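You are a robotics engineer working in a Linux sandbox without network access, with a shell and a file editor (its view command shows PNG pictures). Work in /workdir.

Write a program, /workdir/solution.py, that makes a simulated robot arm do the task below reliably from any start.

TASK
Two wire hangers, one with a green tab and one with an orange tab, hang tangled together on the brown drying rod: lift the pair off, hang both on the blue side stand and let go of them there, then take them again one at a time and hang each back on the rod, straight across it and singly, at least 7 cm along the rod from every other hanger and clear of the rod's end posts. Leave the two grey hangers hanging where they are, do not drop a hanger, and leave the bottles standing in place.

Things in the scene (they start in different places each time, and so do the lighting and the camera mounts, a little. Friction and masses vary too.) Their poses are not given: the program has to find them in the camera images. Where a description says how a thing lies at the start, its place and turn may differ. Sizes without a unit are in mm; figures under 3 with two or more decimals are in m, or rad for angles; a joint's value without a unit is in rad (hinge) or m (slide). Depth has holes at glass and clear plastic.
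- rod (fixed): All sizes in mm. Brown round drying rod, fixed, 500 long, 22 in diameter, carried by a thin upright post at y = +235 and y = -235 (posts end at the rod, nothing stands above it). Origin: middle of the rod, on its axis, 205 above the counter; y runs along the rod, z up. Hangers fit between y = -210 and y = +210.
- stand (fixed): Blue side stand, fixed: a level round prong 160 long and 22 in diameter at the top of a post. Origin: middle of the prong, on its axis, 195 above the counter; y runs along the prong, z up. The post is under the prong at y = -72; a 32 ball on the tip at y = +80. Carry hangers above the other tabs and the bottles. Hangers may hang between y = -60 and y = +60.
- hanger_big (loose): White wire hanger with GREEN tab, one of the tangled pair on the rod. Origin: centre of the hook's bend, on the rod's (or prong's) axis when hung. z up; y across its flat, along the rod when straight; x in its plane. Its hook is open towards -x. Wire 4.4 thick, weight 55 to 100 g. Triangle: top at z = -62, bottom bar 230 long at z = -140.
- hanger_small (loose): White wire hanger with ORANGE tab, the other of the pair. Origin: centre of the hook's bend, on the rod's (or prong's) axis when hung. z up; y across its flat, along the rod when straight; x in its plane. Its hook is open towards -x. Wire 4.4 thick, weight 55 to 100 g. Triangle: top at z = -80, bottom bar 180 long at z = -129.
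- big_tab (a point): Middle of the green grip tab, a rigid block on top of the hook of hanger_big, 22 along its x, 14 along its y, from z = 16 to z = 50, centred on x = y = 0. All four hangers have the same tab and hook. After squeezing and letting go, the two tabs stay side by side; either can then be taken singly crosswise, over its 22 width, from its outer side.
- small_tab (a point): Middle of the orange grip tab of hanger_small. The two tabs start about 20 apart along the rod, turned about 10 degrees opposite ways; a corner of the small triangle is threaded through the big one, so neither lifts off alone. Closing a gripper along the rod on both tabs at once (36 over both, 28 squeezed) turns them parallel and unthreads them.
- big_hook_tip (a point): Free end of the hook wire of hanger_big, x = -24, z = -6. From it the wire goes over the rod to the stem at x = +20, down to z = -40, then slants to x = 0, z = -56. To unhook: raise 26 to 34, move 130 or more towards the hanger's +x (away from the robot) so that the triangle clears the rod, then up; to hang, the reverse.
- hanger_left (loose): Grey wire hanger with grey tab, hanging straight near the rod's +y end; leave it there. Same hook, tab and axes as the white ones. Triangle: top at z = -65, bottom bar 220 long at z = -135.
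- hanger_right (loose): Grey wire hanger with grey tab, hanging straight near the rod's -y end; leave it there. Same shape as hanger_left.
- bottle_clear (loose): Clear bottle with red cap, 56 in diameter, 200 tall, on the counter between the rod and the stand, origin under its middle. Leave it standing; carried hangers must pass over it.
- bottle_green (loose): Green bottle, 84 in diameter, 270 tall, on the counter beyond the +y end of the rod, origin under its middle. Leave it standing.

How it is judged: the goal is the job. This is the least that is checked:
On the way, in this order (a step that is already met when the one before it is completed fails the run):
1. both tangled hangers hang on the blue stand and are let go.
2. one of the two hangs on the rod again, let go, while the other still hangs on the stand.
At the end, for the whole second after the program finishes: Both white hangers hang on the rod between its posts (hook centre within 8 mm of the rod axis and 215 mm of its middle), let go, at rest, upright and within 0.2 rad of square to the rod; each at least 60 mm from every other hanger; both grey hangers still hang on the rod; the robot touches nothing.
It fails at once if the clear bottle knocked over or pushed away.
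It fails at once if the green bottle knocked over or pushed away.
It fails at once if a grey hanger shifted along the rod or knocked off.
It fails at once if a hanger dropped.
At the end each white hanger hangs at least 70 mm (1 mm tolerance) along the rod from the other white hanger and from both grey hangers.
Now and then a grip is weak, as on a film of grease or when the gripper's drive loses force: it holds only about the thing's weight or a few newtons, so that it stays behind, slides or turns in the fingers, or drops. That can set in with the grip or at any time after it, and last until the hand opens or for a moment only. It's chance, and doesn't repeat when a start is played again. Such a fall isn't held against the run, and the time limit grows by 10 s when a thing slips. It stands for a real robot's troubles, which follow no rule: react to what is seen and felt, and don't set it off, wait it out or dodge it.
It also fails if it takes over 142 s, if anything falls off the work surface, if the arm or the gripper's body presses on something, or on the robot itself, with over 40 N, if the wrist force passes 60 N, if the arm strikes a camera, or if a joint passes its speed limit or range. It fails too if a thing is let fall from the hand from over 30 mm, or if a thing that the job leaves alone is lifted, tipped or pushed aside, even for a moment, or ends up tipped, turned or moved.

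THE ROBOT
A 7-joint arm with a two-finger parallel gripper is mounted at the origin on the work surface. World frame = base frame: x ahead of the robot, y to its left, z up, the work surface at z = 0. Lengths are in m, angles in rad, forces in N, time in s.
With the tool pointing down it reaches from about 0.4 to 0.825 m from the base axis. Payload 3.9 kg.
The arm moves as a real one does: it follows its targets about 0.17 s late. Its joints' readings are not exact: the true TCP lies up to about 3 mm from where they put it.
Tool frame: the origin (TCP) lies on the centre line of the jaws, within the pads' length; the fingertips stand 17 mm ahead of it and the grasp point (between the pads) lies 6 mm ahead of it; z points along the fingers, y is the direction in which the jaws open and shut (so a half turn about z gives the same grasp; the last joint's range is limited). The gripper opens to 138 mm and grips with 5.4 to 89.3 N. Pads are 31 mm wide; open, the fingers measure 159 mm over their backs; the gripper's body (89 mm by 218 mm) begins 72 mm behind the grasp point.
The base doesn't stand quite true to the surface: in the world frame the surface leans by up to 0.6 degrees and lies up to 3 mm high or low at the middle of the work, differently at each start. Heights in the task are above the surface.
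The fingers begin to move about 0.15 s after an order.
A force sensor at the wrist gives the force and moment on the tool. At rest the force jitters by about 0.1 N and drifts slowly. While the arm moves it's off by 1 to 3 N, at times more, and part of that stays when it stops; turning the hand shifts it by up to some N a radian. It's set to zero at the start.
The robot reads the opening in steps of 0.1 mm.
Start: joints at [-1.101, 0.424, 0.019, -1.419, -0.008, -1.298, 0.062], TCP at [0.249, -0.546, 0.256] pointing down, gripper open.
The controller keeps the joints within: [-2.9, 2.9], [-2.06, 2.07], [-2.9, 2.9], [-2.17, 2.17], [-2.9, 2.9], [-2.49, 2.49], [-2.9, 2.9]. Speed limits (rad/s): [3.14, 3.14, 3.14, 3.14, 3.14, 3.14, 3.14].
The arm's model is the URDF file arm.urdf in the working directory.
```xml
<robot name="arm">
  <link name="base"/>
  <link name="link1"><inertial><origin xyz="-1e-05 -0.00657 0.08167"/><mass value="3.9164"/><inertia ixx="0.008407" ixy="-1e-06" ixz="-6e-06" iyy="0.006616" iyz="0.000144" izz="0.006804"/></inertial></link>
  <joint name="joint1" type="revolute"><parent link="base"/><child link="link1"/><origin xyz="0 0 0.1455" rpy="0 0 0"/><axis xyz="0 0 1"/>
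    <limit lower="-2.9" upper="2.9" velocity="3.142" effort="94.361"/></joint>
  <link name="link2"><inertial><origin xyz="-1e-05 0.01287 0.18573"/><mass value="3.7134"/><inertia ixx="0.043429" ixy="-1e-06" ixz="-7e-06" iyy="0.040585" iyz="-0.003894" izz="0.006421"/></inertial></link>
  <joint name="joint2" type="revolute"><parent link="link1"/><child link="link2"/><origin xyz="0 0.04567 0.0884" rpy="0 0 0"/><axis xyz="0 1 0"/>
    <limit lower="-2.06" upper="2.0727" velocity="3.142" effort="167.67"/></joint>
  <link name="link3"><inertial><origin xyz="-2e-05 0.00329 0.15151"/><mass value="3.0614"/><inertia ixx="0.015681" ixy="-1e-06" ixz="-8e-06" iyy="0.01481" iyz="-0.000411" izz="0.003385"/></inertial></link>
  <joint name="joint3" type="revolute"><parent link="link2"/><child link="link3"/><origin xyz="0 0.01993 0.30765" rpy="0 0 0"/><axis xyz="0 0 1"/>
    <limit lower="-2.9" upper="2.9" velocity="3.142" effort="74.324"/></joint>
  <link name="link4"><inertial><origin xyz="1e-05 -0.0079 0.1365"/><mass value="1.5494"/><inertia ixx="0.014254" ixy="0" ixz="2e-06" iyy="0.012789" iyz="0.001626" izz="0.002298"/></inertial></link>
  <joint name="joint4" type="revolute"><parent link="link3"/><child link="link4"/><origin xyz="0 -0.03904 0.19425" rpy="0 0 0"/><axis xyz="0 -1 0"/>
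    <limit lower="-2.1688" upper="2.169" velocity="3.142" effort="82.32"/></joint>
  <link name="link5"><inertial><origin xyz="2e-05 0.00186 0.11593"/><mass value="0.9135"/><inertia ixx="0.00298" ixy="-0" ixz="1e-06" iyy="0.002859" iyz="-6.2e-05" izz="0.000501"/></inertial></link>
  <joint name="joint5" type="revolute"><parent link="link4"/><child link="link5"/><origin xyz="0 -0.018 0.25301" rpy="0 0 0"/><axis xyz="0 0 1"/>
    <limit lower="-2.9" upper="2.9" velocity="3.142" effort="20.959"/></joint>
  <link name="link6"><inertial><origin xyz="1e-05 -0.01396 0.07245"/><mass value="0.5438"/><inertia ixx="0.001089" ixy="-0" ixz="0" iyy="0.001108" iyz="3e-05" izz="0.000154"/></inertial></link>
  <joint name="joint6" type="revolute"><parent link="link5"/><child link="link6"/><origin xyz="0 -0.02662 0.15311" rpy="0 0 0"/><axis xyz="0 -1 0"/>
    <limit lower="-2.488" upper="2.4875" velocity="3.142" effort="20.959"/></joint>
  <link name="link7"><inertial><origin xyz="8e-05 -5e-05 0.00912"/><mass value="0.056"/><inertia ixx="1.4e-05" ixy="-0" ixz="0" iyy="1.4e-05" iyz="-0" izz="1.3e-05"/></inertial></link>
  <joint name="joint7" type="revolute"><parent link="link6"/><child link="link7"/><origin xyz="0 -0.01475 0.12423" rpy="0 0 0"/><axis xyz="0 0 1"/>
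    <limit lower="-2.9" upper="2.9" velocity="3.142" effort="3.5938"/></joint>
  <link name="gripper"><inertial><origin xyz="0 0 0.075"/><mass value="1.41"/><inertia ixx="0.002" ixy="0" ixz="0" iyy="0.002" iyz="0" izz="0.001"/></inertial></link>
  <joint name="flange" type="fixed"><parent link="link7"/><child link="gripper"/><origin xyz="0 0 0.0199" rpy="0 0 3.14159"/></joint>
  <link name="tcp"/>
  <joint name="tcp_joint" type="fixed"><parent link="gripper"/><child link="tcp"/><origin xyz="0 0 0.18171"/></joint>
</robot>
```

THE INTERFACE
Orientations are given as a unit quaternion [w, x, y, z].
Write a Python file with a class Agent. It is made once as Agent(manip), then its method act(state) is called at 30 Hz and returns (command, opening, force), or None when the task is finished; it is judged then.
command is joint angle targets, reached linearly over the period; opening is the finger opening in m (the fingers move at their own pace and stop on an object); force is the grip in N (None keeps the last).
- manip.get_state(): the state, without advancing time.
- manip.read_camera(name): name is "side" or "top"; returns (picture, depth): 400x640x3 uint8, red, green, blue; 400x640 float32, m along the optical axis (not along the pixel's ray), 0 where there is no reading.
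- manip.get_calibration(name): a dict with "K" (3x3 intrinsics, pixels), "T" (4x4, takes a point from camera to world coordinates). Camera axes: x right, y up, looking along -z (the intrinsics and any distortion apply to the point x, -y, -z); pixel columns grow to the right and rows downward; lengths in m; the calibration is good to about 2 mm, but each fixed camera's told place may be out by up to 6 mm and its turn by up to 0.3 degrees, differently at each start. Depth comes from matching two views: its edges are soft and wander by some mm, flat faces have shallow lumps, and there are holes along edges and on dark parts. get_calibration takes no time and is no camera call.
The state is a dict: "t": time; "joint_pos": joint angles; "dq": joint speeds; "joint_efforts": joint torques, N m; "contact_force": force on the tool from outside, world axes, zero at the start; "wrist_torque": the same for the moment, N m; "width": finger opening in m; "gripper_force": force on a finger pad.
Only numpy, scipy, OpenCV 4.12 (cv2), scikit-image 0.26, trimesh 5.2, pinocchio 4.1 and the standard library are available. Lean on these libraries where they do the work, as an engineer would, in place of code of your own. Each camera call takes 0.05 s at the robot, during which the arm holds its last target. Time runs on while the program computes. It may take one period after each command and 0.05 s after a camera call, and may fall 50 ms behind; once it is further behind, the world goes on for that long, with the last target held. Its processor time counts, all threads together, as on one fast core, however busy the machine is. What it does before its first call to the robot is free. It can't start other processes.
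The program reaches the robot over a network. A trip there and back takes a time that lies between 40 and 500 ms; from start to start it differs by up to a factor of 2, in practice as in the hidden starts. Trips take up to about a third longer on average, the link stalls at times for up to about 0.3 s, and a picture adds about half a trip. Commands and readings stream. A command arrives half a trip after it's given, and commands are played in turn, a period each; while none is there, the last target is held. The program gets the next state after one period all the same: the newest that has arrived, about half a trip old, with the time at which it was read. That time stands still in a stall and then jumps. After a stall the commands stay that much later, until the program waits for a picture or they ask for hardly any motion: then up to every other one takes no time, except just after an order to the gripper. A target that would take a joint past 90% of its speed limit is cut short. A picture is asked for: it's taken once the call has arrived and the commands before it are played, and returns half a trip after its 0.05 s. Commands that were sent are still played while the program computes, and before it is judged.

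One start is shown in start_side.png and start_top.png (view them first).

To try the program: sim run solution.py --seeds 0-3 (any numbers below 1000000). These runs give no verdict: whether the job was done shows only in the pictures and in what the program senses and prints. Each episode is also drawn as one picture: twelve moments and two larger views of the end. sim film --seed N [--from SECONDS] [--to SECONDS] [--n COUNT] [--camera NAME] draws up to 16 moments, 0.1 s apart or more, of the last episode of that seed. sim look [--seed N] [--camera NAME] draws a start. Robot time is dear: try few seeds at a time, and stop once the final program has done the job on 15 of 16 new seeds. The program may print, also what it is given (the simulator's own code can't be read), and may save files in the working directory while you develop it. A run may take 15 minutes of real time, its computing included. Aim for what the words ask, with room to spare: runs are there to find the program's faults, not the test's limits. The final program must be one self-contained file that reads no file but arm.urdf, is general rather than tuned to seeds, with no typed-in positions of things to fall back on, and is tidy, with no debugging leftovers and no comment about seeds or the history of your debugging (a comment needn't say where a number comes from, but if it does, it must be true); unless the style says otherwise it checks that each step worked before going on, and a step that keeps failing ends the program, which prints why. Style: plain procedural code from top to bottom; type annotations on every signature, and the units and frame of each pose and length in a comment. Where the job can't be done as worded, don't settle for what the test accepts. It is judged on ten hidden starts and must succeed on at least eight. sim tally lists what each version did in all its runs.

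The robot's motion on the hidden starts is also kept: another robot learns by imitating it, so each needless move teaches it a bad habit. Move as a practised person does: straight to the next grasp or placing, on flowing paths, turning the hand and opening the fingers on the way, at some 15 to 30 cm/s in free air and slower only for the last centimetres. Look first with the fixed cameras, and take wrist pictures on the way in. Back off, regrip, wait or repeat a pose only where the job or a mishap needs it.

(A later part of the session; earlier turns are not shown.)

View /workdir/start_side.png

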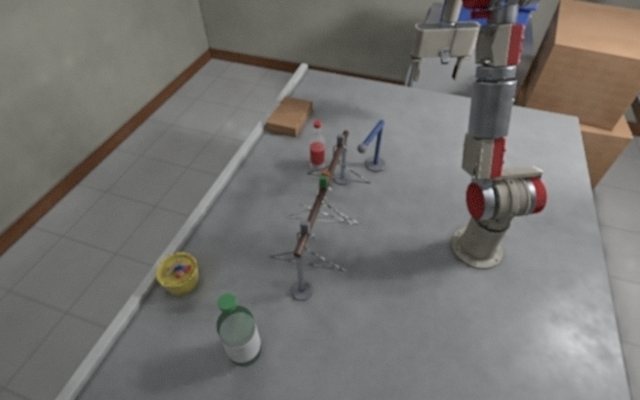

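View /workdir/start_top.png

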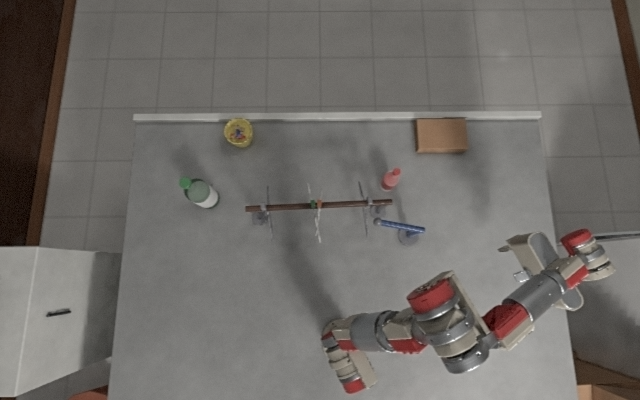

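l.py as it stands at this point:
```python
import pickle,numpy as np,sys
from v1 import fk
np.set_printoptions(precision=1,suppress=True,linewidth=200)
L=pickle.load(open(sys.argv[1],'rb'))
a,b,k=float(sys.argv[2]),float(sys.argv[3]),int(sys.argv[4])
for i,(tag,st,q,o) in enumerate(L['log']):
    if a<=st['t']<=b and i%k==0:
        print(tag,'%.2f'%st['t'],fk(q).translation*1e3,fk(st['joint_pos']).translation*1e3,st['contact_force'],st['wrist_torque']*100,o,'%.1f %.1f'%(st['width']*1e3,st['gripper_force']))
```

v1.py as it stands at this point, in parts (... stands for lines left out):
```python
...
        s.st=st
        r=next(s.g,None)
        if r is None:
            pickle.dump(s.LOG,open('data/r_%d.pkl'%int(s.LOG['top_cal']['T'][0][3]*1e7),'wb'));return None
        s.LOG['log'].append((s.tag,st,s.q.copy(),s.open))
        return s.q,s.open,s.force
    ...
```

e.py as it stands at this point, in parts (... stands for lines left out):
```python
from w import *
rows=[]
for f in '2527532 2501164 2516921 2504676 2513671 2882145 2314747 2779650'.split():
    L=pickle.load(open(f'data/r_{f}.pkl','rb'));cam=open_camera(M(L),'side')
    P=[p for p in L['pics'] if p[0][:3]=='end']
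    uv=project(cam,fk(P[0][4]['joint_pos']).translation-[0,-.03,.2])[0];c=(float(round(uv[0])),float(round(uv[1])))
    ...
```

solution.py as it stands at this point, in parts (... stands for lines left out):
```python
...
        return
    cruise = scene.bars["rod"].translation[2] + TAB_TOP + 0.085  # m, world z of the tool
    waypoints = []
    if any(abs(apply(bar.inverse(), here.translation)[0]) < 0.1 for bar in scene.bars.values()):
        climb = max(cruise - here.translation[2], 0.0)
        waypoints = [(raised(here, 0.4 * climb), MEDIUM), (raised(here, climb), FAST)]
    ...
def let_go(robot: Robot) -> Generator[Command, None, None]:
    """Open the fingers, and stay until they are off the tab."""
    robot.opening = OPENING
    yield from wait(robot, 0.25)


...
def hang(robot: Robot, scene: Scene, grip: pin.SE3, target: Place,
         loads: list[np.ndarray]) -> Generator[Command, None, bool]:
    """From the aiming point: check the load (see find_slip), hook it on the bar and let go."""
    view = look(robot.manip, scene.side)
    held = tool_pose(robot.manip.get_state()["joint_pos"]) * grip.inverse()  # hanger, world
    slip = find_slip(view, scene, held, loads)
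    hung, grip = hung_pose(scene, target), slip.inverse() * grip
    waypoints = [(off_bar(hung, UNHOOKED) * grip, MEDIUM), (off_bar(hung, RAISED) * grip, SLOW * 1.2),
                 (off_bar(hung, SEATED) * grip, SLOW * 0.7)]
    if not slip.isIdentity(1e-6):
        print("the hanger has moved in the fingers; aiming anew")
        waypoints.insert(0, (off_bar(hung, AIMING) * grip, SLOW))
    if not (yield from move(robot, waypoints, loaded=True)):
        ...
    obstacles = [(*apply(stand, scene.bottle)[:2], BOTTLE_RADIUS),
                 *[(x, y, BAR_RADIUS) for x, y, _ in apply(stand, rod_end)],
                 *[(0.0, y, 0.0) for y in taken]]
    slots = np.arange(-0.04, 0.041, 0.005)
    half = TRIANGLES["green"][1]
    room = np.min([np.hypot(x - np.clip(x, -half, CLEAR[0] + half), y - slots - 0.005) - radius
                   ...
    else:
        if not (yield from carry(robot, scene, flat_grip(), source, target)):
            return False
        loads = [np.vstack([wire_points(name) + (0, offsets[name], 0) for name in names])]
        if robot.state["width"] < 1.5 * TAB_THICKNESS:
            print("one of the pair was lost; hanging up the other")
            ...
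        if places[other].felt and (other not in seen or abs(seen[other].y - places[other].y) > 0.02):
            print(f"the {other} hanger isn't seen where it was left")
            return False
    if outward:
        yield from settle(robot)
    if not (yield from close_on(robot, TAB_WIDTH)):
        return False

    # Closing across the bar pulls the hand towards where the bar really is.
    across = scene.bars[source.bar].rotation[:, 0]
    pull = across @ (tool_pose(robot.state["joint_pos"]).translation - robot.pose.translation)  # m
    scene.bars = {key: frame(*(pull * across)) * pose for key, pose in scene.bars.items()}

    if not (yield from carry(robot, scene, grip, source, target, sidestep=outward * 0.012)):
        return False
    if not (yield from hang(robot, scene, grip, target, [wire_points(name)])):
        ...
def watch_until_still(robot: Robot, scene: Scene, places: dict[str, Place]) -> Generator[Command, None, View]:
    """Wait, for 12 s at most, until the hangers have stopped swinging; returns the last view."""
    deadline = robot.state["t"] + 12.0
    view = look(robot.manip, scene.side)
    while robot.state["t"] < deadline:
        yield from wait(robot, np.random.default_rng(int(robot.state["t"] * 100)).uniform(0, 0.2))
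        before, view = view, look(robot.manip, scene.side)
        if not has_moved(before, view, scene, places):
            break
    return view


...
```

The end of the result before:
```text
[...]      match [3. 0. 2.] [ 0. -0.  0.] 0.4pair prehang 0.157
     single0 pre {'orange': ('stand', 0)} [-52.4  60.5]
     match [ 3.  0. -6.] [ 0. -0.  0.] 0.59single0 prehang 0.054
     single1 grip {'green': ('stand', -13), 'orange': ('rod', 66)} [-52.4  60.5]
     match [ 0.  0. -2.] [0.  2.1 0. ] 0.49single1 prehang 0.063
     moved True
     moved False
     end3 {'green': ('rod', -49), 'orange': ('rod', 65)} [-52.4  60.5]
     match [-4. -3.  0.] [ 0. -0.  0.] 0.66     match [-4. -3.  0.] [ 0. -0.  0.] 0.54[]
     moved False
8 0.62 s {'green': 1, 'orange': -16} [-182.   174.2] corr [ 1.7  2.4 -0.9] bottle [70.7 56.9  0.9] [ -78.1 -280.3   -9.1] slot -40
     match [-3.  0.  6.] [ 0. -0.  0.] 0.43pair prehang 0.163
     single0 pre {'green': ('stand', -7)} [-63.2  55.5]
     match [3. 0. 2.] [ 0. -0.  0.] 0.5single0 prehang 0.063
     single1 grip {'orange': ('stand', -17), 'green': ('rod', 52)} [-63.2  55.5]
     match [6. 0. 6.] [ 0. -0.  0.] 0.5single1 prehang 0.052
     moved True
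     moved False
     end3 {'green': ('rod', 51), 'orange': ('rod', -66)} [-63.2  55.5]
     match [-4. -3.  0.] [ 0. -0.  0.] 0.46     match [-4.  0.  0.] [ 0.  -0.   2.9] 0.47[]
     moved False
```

```bash
cd /workdir; python - <<'E'
s=open('solution.py').read()
def rep(a,b):
    global s
    assert s.count(a)==1,a
    s=s.replace(a,b)
rep('''    view = look(robot.manip, scene.side)
    while robot.state["t"] < deadline:
        yield from wait(robot, np.random.default_rng(int(robot.state["t"] * 100)).uniform(0, 0.2))
        before, view = view, look(robot.manip, scene.side)
        if not has_moved(before, view, scene, places):
            break
    return view
''','''    yield from wait(robot, 0.2)
    view, still = look(robot.manip, scene.side), 0
    while still < 2 and robot.state["t"] < deadline:
        yield from wait(robot, 0)
        before, view = view, look(robot.manip, scene.side)
        still = 0 if has_moved(before, view, scene, places) else still + 1
    return view
''')
rep('yield from wait(robot, 0.25)','yield from wait(robot, 0.17)')
rep('offsets[name], 0) for name in names])]','offsets[name], 0) for name in names])[::2]]')
rep('here.translation)[0]) < 0.1 for','here.translation)[0]) < 0.06 for')
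rep('np.arange(-0.04, 0.041, 0.005)','np.arange(-0.045, 0.046, 0.005)')
rep('outward * 0.012','outward * 0.010')
rep('''    if outward:
        yield from settle(robot)
    if not (yield from close_on(robot, TAB_WIDTH)):
        return False

    # Closing across the bar pulls the hand towards where the bar really is.
    across = scene.bars[source.bar].rotation[:, 0]
    pull = across @ (tool_pose(robot.state["joint_pos"]).translation - robot.pose.translation)  # m
    scene.bars = {key: frame(*(pull * across)) * pose for key, pose in scene.bars.items()}
''','''    if outward:
        yield from settle(robot)
    if not (yield from close_on(robot, TAB_WIDTH)):
        return False
    if outward:
        # Closing across the bar has pulled the settled hand towards where the bar really is.
        across = scene.bars[source.bar].rotation[:, 0]
        pull = across @ (tool_pose(robot.state["joint_pos"]).translation - robot.pose.translation)  # m
        scene.bars = {key: frame(*(pull * across)) * pose for key, pose in scene.bars.items()}
''')
open('solution.py','w').write(s)
E
cat > devtail.py <<'E'

import pickle,os
np.set_printoptions(precision=1,suppress=True,linewidth=200)
LOG=dict(pics=[],log=[])
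_look,_mw,_fs,_close,_hung=look,match_wires,find_scene,close_on,find_hung
def look(manip,cam):
    v=_look(manip,cam);LOG['pics'].append(('',cam.name,v.picture,v.depth,manip.get_state()));return v
def match_wires(*a):
    r=_mw(*a);print('  match',(apply(r[0],[0,0,.033])-[0,0,.033])*1e3,np.degrees(pin.rpy.matrixToRpy(r[0].rotation)),round(r[1],2));return r
def find_scene(m):
    sc,pl=_fs(m)
    for n in('top','side'):LOG[n+'_cal']=m.get_calibration(n)
    print('rod',sc.bars['rod'].translation*1e3,'stand',sc.bars['stand'].translation*1e3,{k:round(p.y*1e3) for k,p in pl.items()},np.array(sc.greys)*1e3,'bottle',apply(sc.bars['stand'].inverse(),sc.bottle)*1e3,'slot',round(stand_slot(sc,[])*1e3))
    return sc,pl
def close_on(r,w):
    ok=yield from _close(r,w)
    print('  grip t=%.1f'%r.state['t'],round(r.state['width']*1e3,1),'err',(tool_pose(r.state['joint_pos']).translation-r.pose.translation)*1e3);return ok
_faulty=faulty
def faulty(v,sc,pl):
    print('  end',{k:round(p.y*1e3) for k,p in pl.items()},'pictures',len(LOG['pics']));return _faulty(v,sc,pl)
_A=Agent
class Agent(_A):
    def act(s,st):
        r=super().act(st)
        if r is None:
            n='data/r_%d.pkl'%int(LOG['top_cal']['T'][0][3]*1e7)
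            w=[(round(l[1]['t'],1),round(l[1]['gripper_force'],1)) for a,l in zip(LOG['log'],LOG['log'][1:]) if a[1]['gripper_force']>20 and l[1]['gripper_force']<=20 and l[1]['width']<=a[1]['width']+1e-4]
            print(n,'force drops',w);pickle.dump(LOG,open(n,'wb'))
        else: LOG['log'].append(('',st,r[0].copy(),r[1]))
        return r
E
cat solution.py devtail.py > dev.py; sim run dev.py --seeds 10-19
```

```text
seed 10: ran (38.02 s, 0.47 s of it while the program computed)
  peaks (forces smoothed over 0.04 s; joint_speed as a share of its limit): {'wrist_N': 5.24, 'joint_speed': 0.37}
  printed:
    rod [462.2 167.1 206.1] stand [ 537.4 -329.1  192.5] {'green': -47, 'orange': -24} [-175.2  183.9] bottle [-79.4 221.3   1.6] slot 0
      grip t=5.7 27.9 err [-0.9 -0.4 -0.5]
      match [6. 0. 4.] [ 0. -0.  0.] 0.61
      grip t=15.3 21.6 err [-0.1  1.2  0.1]
      match [ 0.  0. -2.] [ 0. -0.  0.] 0.55
      grip t=26.4 21.8 err [-0.6  0.9  0.2]
      match [9. 0. 4.] [0.  2.1 0. ] 0.48
      end {'green': -48, 'orange': 71} pictures 12
      match [-4. -3.  0.] [ 0.  -0.   2.9] 0.57
      match [ 0. -6.  0.] [ 0. -0.  0.] 0.39
    done: both white hangers hang singly on the rod
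    data/r_2875552.pkl force drops []
seed 11: ran (50.2 s, 0.57 s of it while the program computed)
  peaks (forces smoothed over 0.04 s; joint_speed as a share of its limit): {'wrist_N': 4.77, 'joint_speed': 0.36}
  printed:
    rod [542.2  80.5 203.8] stand [ 404.5 -345.2  194.7] {'green': 36, 'orange': 57} [-158.7  157.5] bottle [206.6 100.4   0.8] slot -5
      grip t=6.0 27.9 err [ 0.3 -2.3  0.2]
      match [3. 0. 6.] [ 0. -0.  0.] 0.57
      grip t=15.8 21.8 err [-1.3  0.3  0.3]
    looking for the hangers again
      grip t=24.6 27.9 err [-0.   0.2  0.1]
      grip t=27.8 21.8 err [-0.7 -0.1  0.2]
      match [ 9.  0. -6.] [ 0. -0.  0.] 0.58
      grip t=38.8 21.8 err [ 0.3 -0.8  0.3]
      match [ 9.  0. -4.] [ 0. -0.  0.] 0.68
      end {'green': -47, 'orange': 56} pictures 14
      match [ 0. -3.  0.] [ 0.  -0.   2.9] 0.53
      match [-4. -6.  0.] [ 0. -0.  0.] 0.59
    done: both white hangers hang singly on the rod
    data/r_2426492.pkl force drops []
seed 12: ran (39.81 s, 0.47 s of it while the program computed)
  peaks (forces smoothed over 0.04 s; joint_speed as a share of its limit): {'wrist_N': 9.12, 'joint_speed': 0.38}
  printed:
    rod [549.2 234.6 205.5] stand [ 483.6 -298.4  197.1] {'green': -17, 'orange': -37} [-144.7  160.6] bottle [ 44.2 160.9  -1.5] slot 0
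      grip t=6.2 27.9 err [0.5 0.8 0.5]
      match [ 9.  0. -2.] [ 0. -0.  0.] 0.7
      grip t=16.1 21.8 err [ 2.2 -0.8  0.2]
      match [6. 0. 0.] [ 0. -0.  0.] 0.77
      grip t=27.7 21.8 err [-0.1 -0.9  0.2]
      match [ 9.  0. -8.] [ 0. -0.  0.] 0.7
      end {'green': 68, 'orange': -37} pictures 11
      match [-4. -3.  0.] [ 0. -0.  0.] 0.64
      match [0. 0. 0.] [ 0.  -0.   2.9] 0.68
    done: both white hangers hang singly on the rod
    data/r_2515986.pkl force drops []
seed 13: ran (38.41 s, 0.41 s of it while the program computed)
  peaks (forces smoothed over 0.04 s; joint_speed as a share of its limit): {'wrist_N': 6.01, 'joint_speed': 0.37}
  printed:
    rod [596.1 211.7 205. ] stand [ 493.6 -308.2  193.8] {'green': 35, 'orange': 55} [-141.6  154. ] bottle [ 34.5 161.4   2.4] slot 0
      grip t=6.1 27.9 err [-0.2 -0.4  0.2]
      match [6. 0. 0.] [ 0. -0.  0.] 0.48
      grip t=16.1 21.8 err [-0.9  0.1  0.1]
      match [ 9.  0. -4.] [0.  2.1 0. ] 0.52
      grip t=27.5 21.9 err [-0.2  1.2  0.2]
      match [ 6.  0. -2.] [ 0. -0.  0.] 0.65
      end {'green': -37, 'orange': 65} pictures 11
      match [-4. -6.  0.] [ 0. -0.  0.] 0.6
      match [ 0. -6.  0.] [ 0. -0.  0.] 0.58
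    done: both white hangers hang singly on the rod
    data/r_2836184.pkl force drops [(27.9, 8.7)]
seed 14: ran (41.36 s, 0.33 s of it while the program computed)
  peaks (forces smoothed over 0.04 s; joint_speed as a share of its limit): {'wrist_N': 4.61, 'joint_speed': 0.36}
  printed:
    rod [556.1 201.1 205.5] stand [ 398.5 -364.4  197.5] {'green': -4, 'orange': 15} [-190.1  149. ] bottle [ 77.6 189.1   3.8] slot 0
      grip t=6.2 27.9 err [ 0.  -0.7  0.2]
      match [3. 0. 6.] [ 0. -0.  0.] 0.38
      grip t=16.9 21.9 err [ 0.1 -0.1  0.1]
      match [ 3.  0. -8.] [ 0. -0.  0.] 0.63
      grip t=28.8 21.9 err [-0.5  0.   0.2]
      match [  6.   0. -14.] [ 0. -0.  0.] 0.7
    the hanger has moved in the fingers; aiming anew
      end {'green': -69, 'orange': 45} pictures 11
      match [-4. -6.  0.] [ 0. -0.  0.] 0.55
      match [-4. -3.  0.] [ 0. -0.  0.] 0.64
    done: both white hangers hang singly on the rod
    data/r_2658697.pkl force drops []
seed 15: ran (37.51 s, 0.26 s of it while the program computed)
  peaks (forces smoothed over 0.04 s; joint_speed as a share of its limit): {'wrist_N': 4.66, 'joint_speed': 0.36}
  printed:
    rod [569.3  70.5 204.7] stand [ 432.  -394.7  191.3] {'green': -42, 'orange': -26} [-153.6  187.6] bottle [ 60.8 194.1  -4.7] slot 0
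      grip t=5.4 27.9 err [-0.2 -0.6  0.2]
      match [6. 0. 0.] [ 0. -0.  0.] 0.65
      grip t=15.1 21.8 err [-0.3 -0.1  0.1]
      match [ 6.  0. -2.] [ 0. -0.  0.] 0.77
      grip t=26.2 21.9 err [-0.1  0.5  0.3]
      match [ 6.  0. -4.] [ 0. -0.  0.] 0.69
      end {'green': -34, 'orange': 80} pictures 11
      match [-4. -3.  0.] [ 0.  -0.   2.9] 0.7
      match [-4. -3.  0.] [ 0. -0.  0.] 0.66
    done: both white hangers hang singly on the rod
    data/r_2460658.pkl force drops []
seed 16: ran (38.17 s, 0.43 s of it while the program computed)
  peaks (forces smoothed over 0.04 s; joint_speed as a share of its limit): {'wrist_N': 4.73, 'joint_speed': 0.42}
  printed:
    rod [579.  173.7 205.7] stand [ 475.7 -411.3  198.2] {'green': -57, 'orange': -37} [-172.7  177. ] bottle [105.7 193.1  -0.2] slot 0
      grip t=5.6 27.9 err [-0.1 -1.8  0.2]
      match [9. 0. 2.] [ 0. -0.  0.] 0.74
      grip t=15.5 21.8 err [0.5 0.2 0. ]
      match [ 0.  0. 10.] [ 0. -0.  0.] 0.75
      grip t=27.1 21.8 err [-0.1 -0.   0.2]
      match [6. 0. 2.] [ 0. -0.  0.] 0.69
      end {'green': -52, 'orange': 65} pictures 11
      match [-4. -6.  0.] [ 0. -0.  0.] 0.68
      match [ 0. -6.  0.] [ 0. -0.  0.] 0.68
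    done: both white hangers hang singly on the rod
    data/r_2542129.pkl force drops []
seed 17: ran (46.03 s, 0.18 s of it while the program computed)
  peaks (forces smoothed over 0.04 s; joint_speed as a share of its limit): {'wrist_N': 7.76, 'joint_speed': 0.38}
  printed:
    rod [510.7 125.1 206.5] stand [ 443.  -371.   192.8] {'green': -20, 'orange': 0} [-149.4  191.4] bottle [ 22.6 180.1   1. ] slot 0
      grip t=5.6 27.9 err [-0.3 -0.7  0.1]
      match [9. 0. 2.] [ 0. -0.  0.] 0.23
      grip t=15.9 21.8 err [ 1.9 -0.9  0.4]
      match [ 6.  0. -8.] [ 0. -0.  0.] 0.49
      grip t=27.6 21.8 err [0.1 0.2 0.3]
      match [ 6.  0. -8.] [ 0. -0.  0.] 0.48
      end {'green': -27, 'orange': 84} pictures 20
      match [ 0. -6.  0.] [ 0. -0.  0.] 0.4
      match [-4. -6.  0.] [ 0. -0.  0.] 0.5
    done: both white hangers hang singly on the rod
    data/r_2760927.pkl force drops []
seed 18: ran (39.19 s, 0.37 s of it while the program computed)
  peaks (forces smoothed over 0.04 s; joint_speed as a share of its limit): {'wrist_N': 5.9, 'joint_speed': 0.4}
  printed:
    rod [506.7 210.6 206. ] stand [ 425.5 -391.6  193.1] {'green': -2, 'orange': 15} [-184.7  176.8] bottle [ 83.1 234.2  -0. ] slot 0
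      grip t=5.8 27.9 err [ 0.3 -1.5  0.2]
      match [6. 0. 0.] [ 0. -0.  0.] 0.53
      grip t=15.8 21.8 err [-0.5  0.2  0. ]
      match [ 3.  0. -2.] [ 0. -0.  0.] 0.66
      grip t=27.7 21.8 err [0.2 2.  0.3]
      match [3. 0. 6.] [ 0. -0.  0.] 0.75
      end {'green': -60, 'orange': 61} pictures 11
      match [-4. -3.  0.] [ 0. -0.  0.] 0.71
      match [-4. -6.  0.] [ 0. -0.  0.] 0.64
    done: both white hangers hang singly on the rod
    data/r_2501487.pkl force drops []
seed 19: ran (40.1 s, 0.18 s of it while the program computed)
  peaks (forces smoothed over 0.04 s; joint_speed as a share of its limit): {'wrist_N': 5.86, 'joint_speed': 0.37}
  printed:
    rod [544.4 160.2 206.5] stand [ 538.9 -291.7  194.1] {'green': 14, 'orange': 34} [-163.6  180.3] bottle [-58.9 100.8   0.1] slot -5
      grip t=6.2 27.9 err [-0.2 -0.9  0.2]
      match [9. 0. 0.] [ 0. -0.  0.] 0.54
      grip t=16.7 21.8 err [-1.2 -0.1  0.1]
      match [6. 0. 2.] [ 0. -0.  0.] 0.62
      grip t=28.0 22.0 err [-0.4  1.1  0.3]
      match [0. 0. 4.] [ 0. -0.  0.] 0.55
      end {'green': -45, 'orange': 70} pictures 11
      match [ 0. -3.  0.] [ 0. -0.  0.] 0.61
      match [-4. -6.  0.] [ 0. -0.  0.] 0.53
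    done: both white hangers hang singly on the rod
    data/r_2667995.pkl force drops []
seed 10 drawn, picture: /workdir/pics/film_27_10.png
seed 11 drawn, picture: /workdir/pics/film_27_11.png
seed 12 drawn, picture: /workdir/pics/film_27_12.png
seed 13 drawn, picture: /workdir/pics/film_27_13.png
seed 14 drawn, picture: /workdir/pics/film_27_14.png
seed 15 drawn, picture: /workdir/pics/film_27_15.png
seed 16 drawn, picture: /workdir/pics/film_27_16.png
seed 17 drawn, picture: /workdir/pics/film_27_17.png
seed 18 drawn, picture: /workdir/pics/film_27_18.png
seed 19 drawn, picture: /workdir/pics/film_27_19.png
10 run
```

View /workdir/pics/film_27_11.png

```bash
cd /workdir; python l.py data/r_2426492.pkl 15.7 19 3 | cut -c1-140; echo; python l.py data/r_2836184.pkl 27.4 36 9 | cut -c1-140
cat > c.py <<'E'
import pickle,cv2,numpy as np,sys
from solution import *
class M:
    def __init__(s,L): s.L=L
    def get_calibration(s,n): return s.L[n+'_cal']
    def read_camera(s,n): return s.L['pics'][0 if n=='top' else 1][2:4]
def load(f):
    L=pickle.load(open(f'data/r_{f}.pkl','rb'));return L,*find_scene(M(L))
if __name__=='__main__':
  rows=[]
  for f in sys.argv[2:]:
    L,sc,pl=load(f);a=[]
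    for t,c,im,dep,st in L['pics'][2:9]:
        cam=getattr(sc,c)
        uv=project(cam,tool_pose(st['joint_pos']).translation-[0,0,.08])[0]
        x=cv2.getRectSubPix(im,(90,110),(float(round(uv[0])),float(round(uv[1]))))
        x=cv2.resize(x,None,fx=3,fy=3,interpolation=cv2.INTER_CUBIC)[...,::-1].copy();cv2.putText(x,'%.1f'%st['t'],(5,20),0,.6,(0,255,255));a.append(x)
    rows.append(np.hstack(a))
  cv2.imwrite(sys.argv[1],np.vstack(rows))
E
python c.py a.png 2426492 2658697 2760927 2542129
```

View /workdir/a.png

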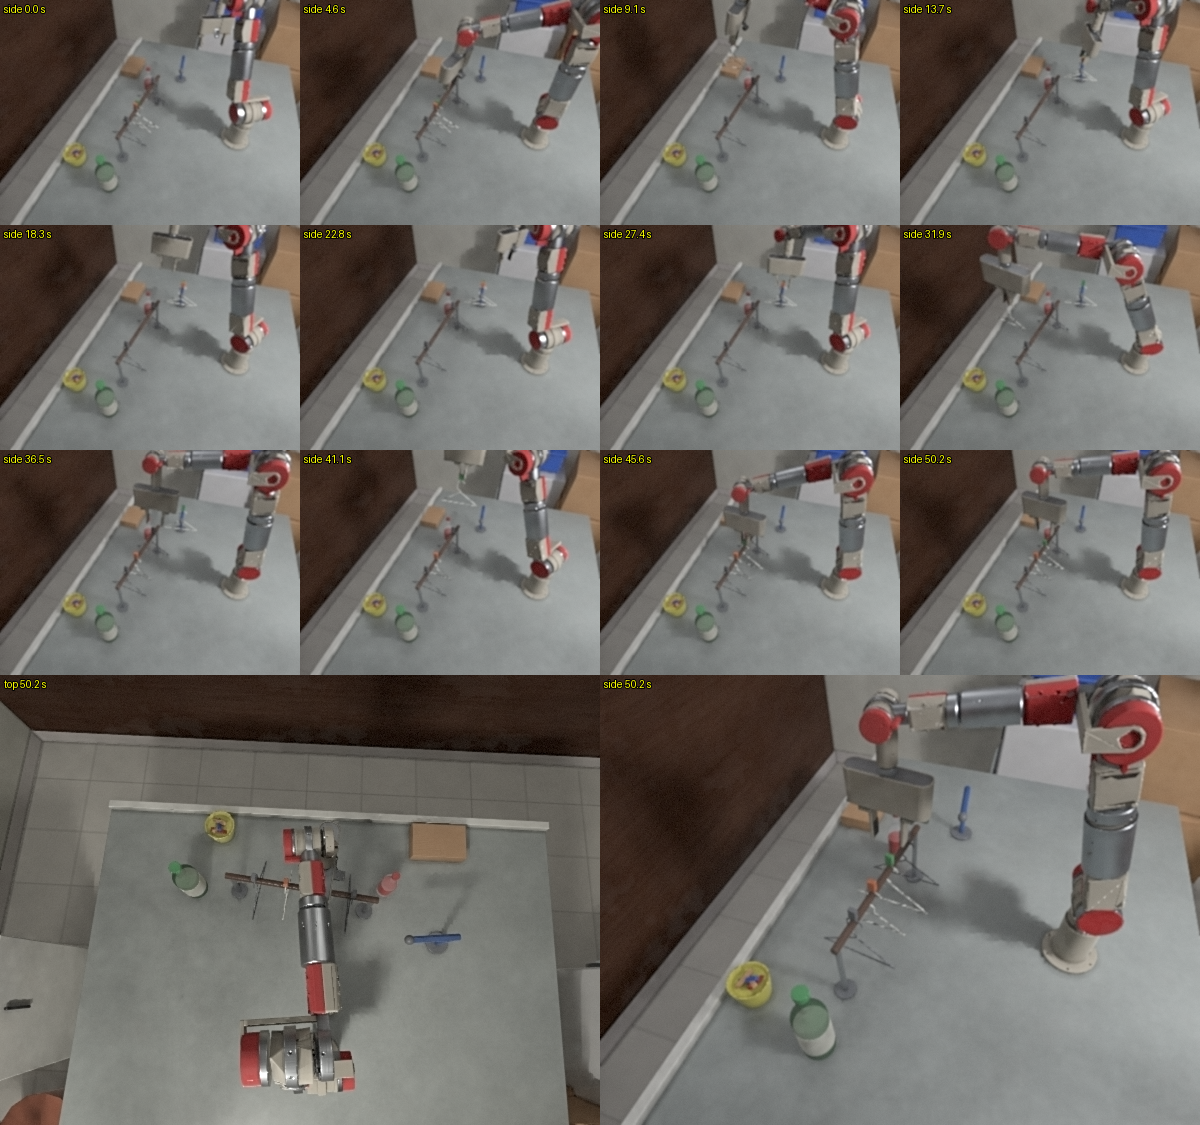

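```text
 15.78 [ 402.5 -329.7  235.7] [ 402.6 -329.9  235.7] [0.8 1.7 0.1] [ 0.9 -0.6 -0.1] 0.0 36.2 0.0
 15.88 [ 402.5 -329.7  235.7] [ 401.1 -329.   235.7] [0.2 2.5 0.6] [ 22.8 -10.3  -1.3] 0.0 21.8 29.9
 15.97 [ 402.5 -329.5  236.8] [ 401.3 -329.   235.7] [0.4 2.  1. ] [ 7.1  5.4 -2.3] 0.0 21.8 29.9
 16.07 [ 402.5 -328.9  241.3] [ 401.1 -329.1  235.7] [0.  2.  0.7] [ 0.1 17.2 -3.7] 0.0 21.9 7.3
 16.17 [ 403.  -327.7  248.6] [ 401.1 -328.9  235.6] [-0.2  1.9  0.2] [-0.2 21.2 -2.7] 0.0 21.9 4.0
 16.27 [ 404.8 -326.1  256.4] [ 401.1 -329.   235.6] [-0.   1.7  0.2] [-2.  20.9 -2.6] 0.0 21.9 3.9
 16.33 [ 409.  -323.9  263.6] [ 401.1 -329.   235.6] [0.4 1.9 0.3] [-1.  15.8 -1.4] 0.0 21.9 3.9
 16.46 [ 416.6 -321.2  269.3] [ 400.8 -328.7  235.4] [-0.   2.1  0.3] [-1.5  6.4 -1.1] 0.0 21.9 3.9
 16.57 [ 427.1 -318.4  274.6] [ 400.6 -328.   235.4] [0.8 1.5 0.1] [-1.9  0.2 -0.7] 0.0 21.9 3.9
 16.66 [ 439.  -315.9  281.8] [ 400.6 -326.9  237.2] [-0.2  2.2 -1.1] [ 2.7  1.  -3.2] 0.0 21.9 3.9
 16.76 [ 452.  -313.7  291.5] [ 401.  -326.1  243.4] [-0.1  2.  -0.9] [-4.2  9.  -2.3] 0.0 21.9 3.9
 16.87 [ 466.1 -311.5  303.3] [ 404.2 -325.2  253.1] [1.3 2.3 0.6] [-3.6 11.5 -1.6] 0.0 21.9 3.9
 16.97 [ 481.3 -309.5  317.1] [ 409.8 -323.5  261.5] [-0.2  1.9  0.1] [-1.5  2.5 -3.1] 0.0 8.4 0.0
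 17.07 [ 493.9 -307.8  330.2] [ 418.8 -320.4  270.5] [ 0.   1.5 -0.8] [ 5.7  5.3 -1. ] 0.0 0.8 0.0
 17.18 [ 501.5 -306.8  339.4] [ 429.  -318.3  278.9] [1.  0.7 0.2] [ 1.9  2.4 -3.1] 0.0 0.4 0.0
 17.23 [ 504.5 -306.4  343.4] [ 435.3 -317.1  283. ] [ 0.   1.8 -0.3] [ 2.9  2.5 -0.4] 0.0 0.4 0.0
 17.38 [ 504.5 -306.4  343.4] [ 452.3 -315.   296.2] [-1.1  1.5 -0.1] [ 0.8  7.5 -2.7] 0.07 0.4 0.0
 17.48 [ 504.5 -306.4  343.4] [ 466.5 -313.   308.1] [0.4 1.  0.3] [ 3.3  5.7 -2.1] 0.07 0.4 0.0
 17.58 [ 504.5 -306.4  344.4] [ 481.8 -310.8  322.3] [1.8 2.7 1.1] [ 1.9  4.2 -2.6] 0.07 0.4 0.0
 17.68 [ 504.5 -306.4  348.5] [ 492.9 -308.8  333.8] [1.8 0.2 1. ] [-0.4  7.9 -1.5] 0.07 0.4 0.0
 17.74 [ 504.5 -306.4  352.8] [ 497.8 -307.5  338.8] [1.3 0.6 1.8] [ 0.2  8.4 -2.6] 0.07 0.4 0.0
 17.87 [ 504.5 -306.4  353.8] [ 504.  -304.1  343.2] [0.8 1.  1.4] [ 0.9  9.5 -0.1] 0.07 1.5 0.0
 18.54 [ 504.4 -306.5  353.8] [ 504.3 -306.8  353.6] [0.5 1.7 0.4] [ 0.1 10.7 -1.1] 0.07 70.0 0.0
 18.77 [ 502.6 -308.2  353.8] [ 504.4 -306.6  353.7] [0.5 2.1 0.3] [-0.6 12.9  0.3] 0.07 70.0 0.0
 18.88 [ 495.4 -315.   353.7] [ 504.4 -306.5  353.7] [0.6 2.  0.2] [-0.1 11.5 -1.6] 0.07 70.0 0.0
 18.98 [ 483.8 -325.8  353.6] [ 504.5 -306.5  353.7] [0.5 2.  0.2] [-0.3  9.9 -1.1] 0.07 70.0 0.0

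 27.63 [ 492.9 -315.3  237.1] [ 492.3 -315.5  234.9] [ 2.2 -0.9  0.8] [13.8 18.9 10.2] 0.0 21.9 29.8
 27.93 [ 497.8 -315.5  258.2] [ 492.3 -315.9  234.9] [ 1.4 -0.5  1.6] [13.5 35.1  9.7] 0.0 21.9 8.7
 28.23 [ 523.7 -316.2  277.2] [ 491.6 -314.2  237.1] [ 2.5 -1.6 -1.7] [ 3.7 -3.1  9.7] 0.0 21.9 7.1
 28.53 [ 559.2 -317.1  315.1] [ 503.1 -315.2  263.5] [ 2.4 -0.6  0.1] [7.2 1.5 9.2] 0.0 21.8 30.0
 28.78 [ 594.5 -318.   377.6] [ 524.4 -317.6  282. ] [ 3.1 -1.3 -3.1] [ 0.6  9.5 10.7] 0.0 21.8 30.0
 29.12 [ 608.7 -301.   453.4] [ 567.4 -315.2  323.6] [ 1.5 -2.2 -1.6] [ 4.9 16.6  9.3] 0.0 21.8 30.0
 29.42 [ 625.1 -222.7  480.1] [ 599.7 -314.5  385.4] [ 2.3 -1.5 -1.5] [ 2.5 23.8  7.1] 0.0 21.8 30.0
 29.71 [ 642.8 -137.8  487. ] [ 606.4 -301.7  452. ] [ 1.1 -7.5  1.4] [-55.4  51.6  -6.7] 0.0 21.8 30.0
 30.01 [660.5 -52.7 487.9] [ 632.2 -207.   476.8] [ 2.3 -0.8  1.9] [ 0.8 31.3  7.8] 0.0 21.8 30.0
 30.33 [678.2  32.1 484.4] [ 651.2 -116.9  487.4] [ 2.1 -0.7 -0.2] [ 2.5 32.5  7.9] 0.0 21.8 30.0
 30.63 [695.3 114.5 471.5] [664.3 -30.6 488.5] [ 3.9 -0.  -0.2] [ 4.9 34.8  8.7] 0.0 21.8 30.0
 30.93 [703.1 161.1 420.5] [681.   55.1 483.8] [ 2.  -2.  -0.4] [ 3.1 35.8  5.6] 0.0 21.8 30.0
 31.23 [686.4 162.8 356.2] [695.5 136.  464.6] [ 3.  -0.9 -0.9] [ 6.2 33.6  8.2] 0.0 21.8 30.0
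 31.54 [666.4 164.1 310.3] [699.2 169.7 409.9] [ 4.1 -0.7 -2.6] [ 6.4 29.5  9.5] 0.0 21.8 30.0
 32.37 [662.8 164.3 303.4] [663.7 164.  304.4] [ 3.3 -1.1 -0.9] [ 2.  -1.2  9.6] 0.0 21.8 30.0
 32.67 [637.  165.8 290.1] [663.1 164.3 303.7] [ 3.3 -1.2 -0.7] [ 1.6 -1.2  9.4] 0.0 21.8 30.0
 32.95 [604.  167.8 276.3] [661.  162.4 298.2] [ 2.9 -1.   1. ] [-0.1 -1.7  9.4] 0.0 21.8 30.0
 33.27 [594.  168.5 258.5] [632.4 159.9 281.3] [ 2.5 -0.9 -0.7] [ 1.7  0.1 10.9] 0.0 21.8 30.0
 33.58 [592.9 168.6 246.5] [599.9 168.9 267.3] [ 2.1 -0.  -1. ] [21.8  8.1  9.8] 0.0 21.8 30.0
 33.87 [592.9 168.6 245.9] [593.8 167.9 254.2] [ 3.5 -0.7 -0.5] [2.3 0.2 7.3] 0.07 21.8 30.0
 34.17 [592.9 168.6 252. ] [592.6 167.6 247.7] [ 1.5 -0.9  4.5] [ 8.9 46.8  9.3] 0.07 21.8 30.0
 34.44 [592.9 168.6 307.9] [594.1 168.8 246.4] [ 2.9 -1.2  0.5] [ 2.7 -1.9 10.1] 0.07 59.8 0.0
 34.77 [592.9 168.6 325.9] [589.6 167.9 267.1] [ 2.8 -1.1 -0.6] [ 2.5 -4.7  9.9] 0.07 70.0 0.0
```

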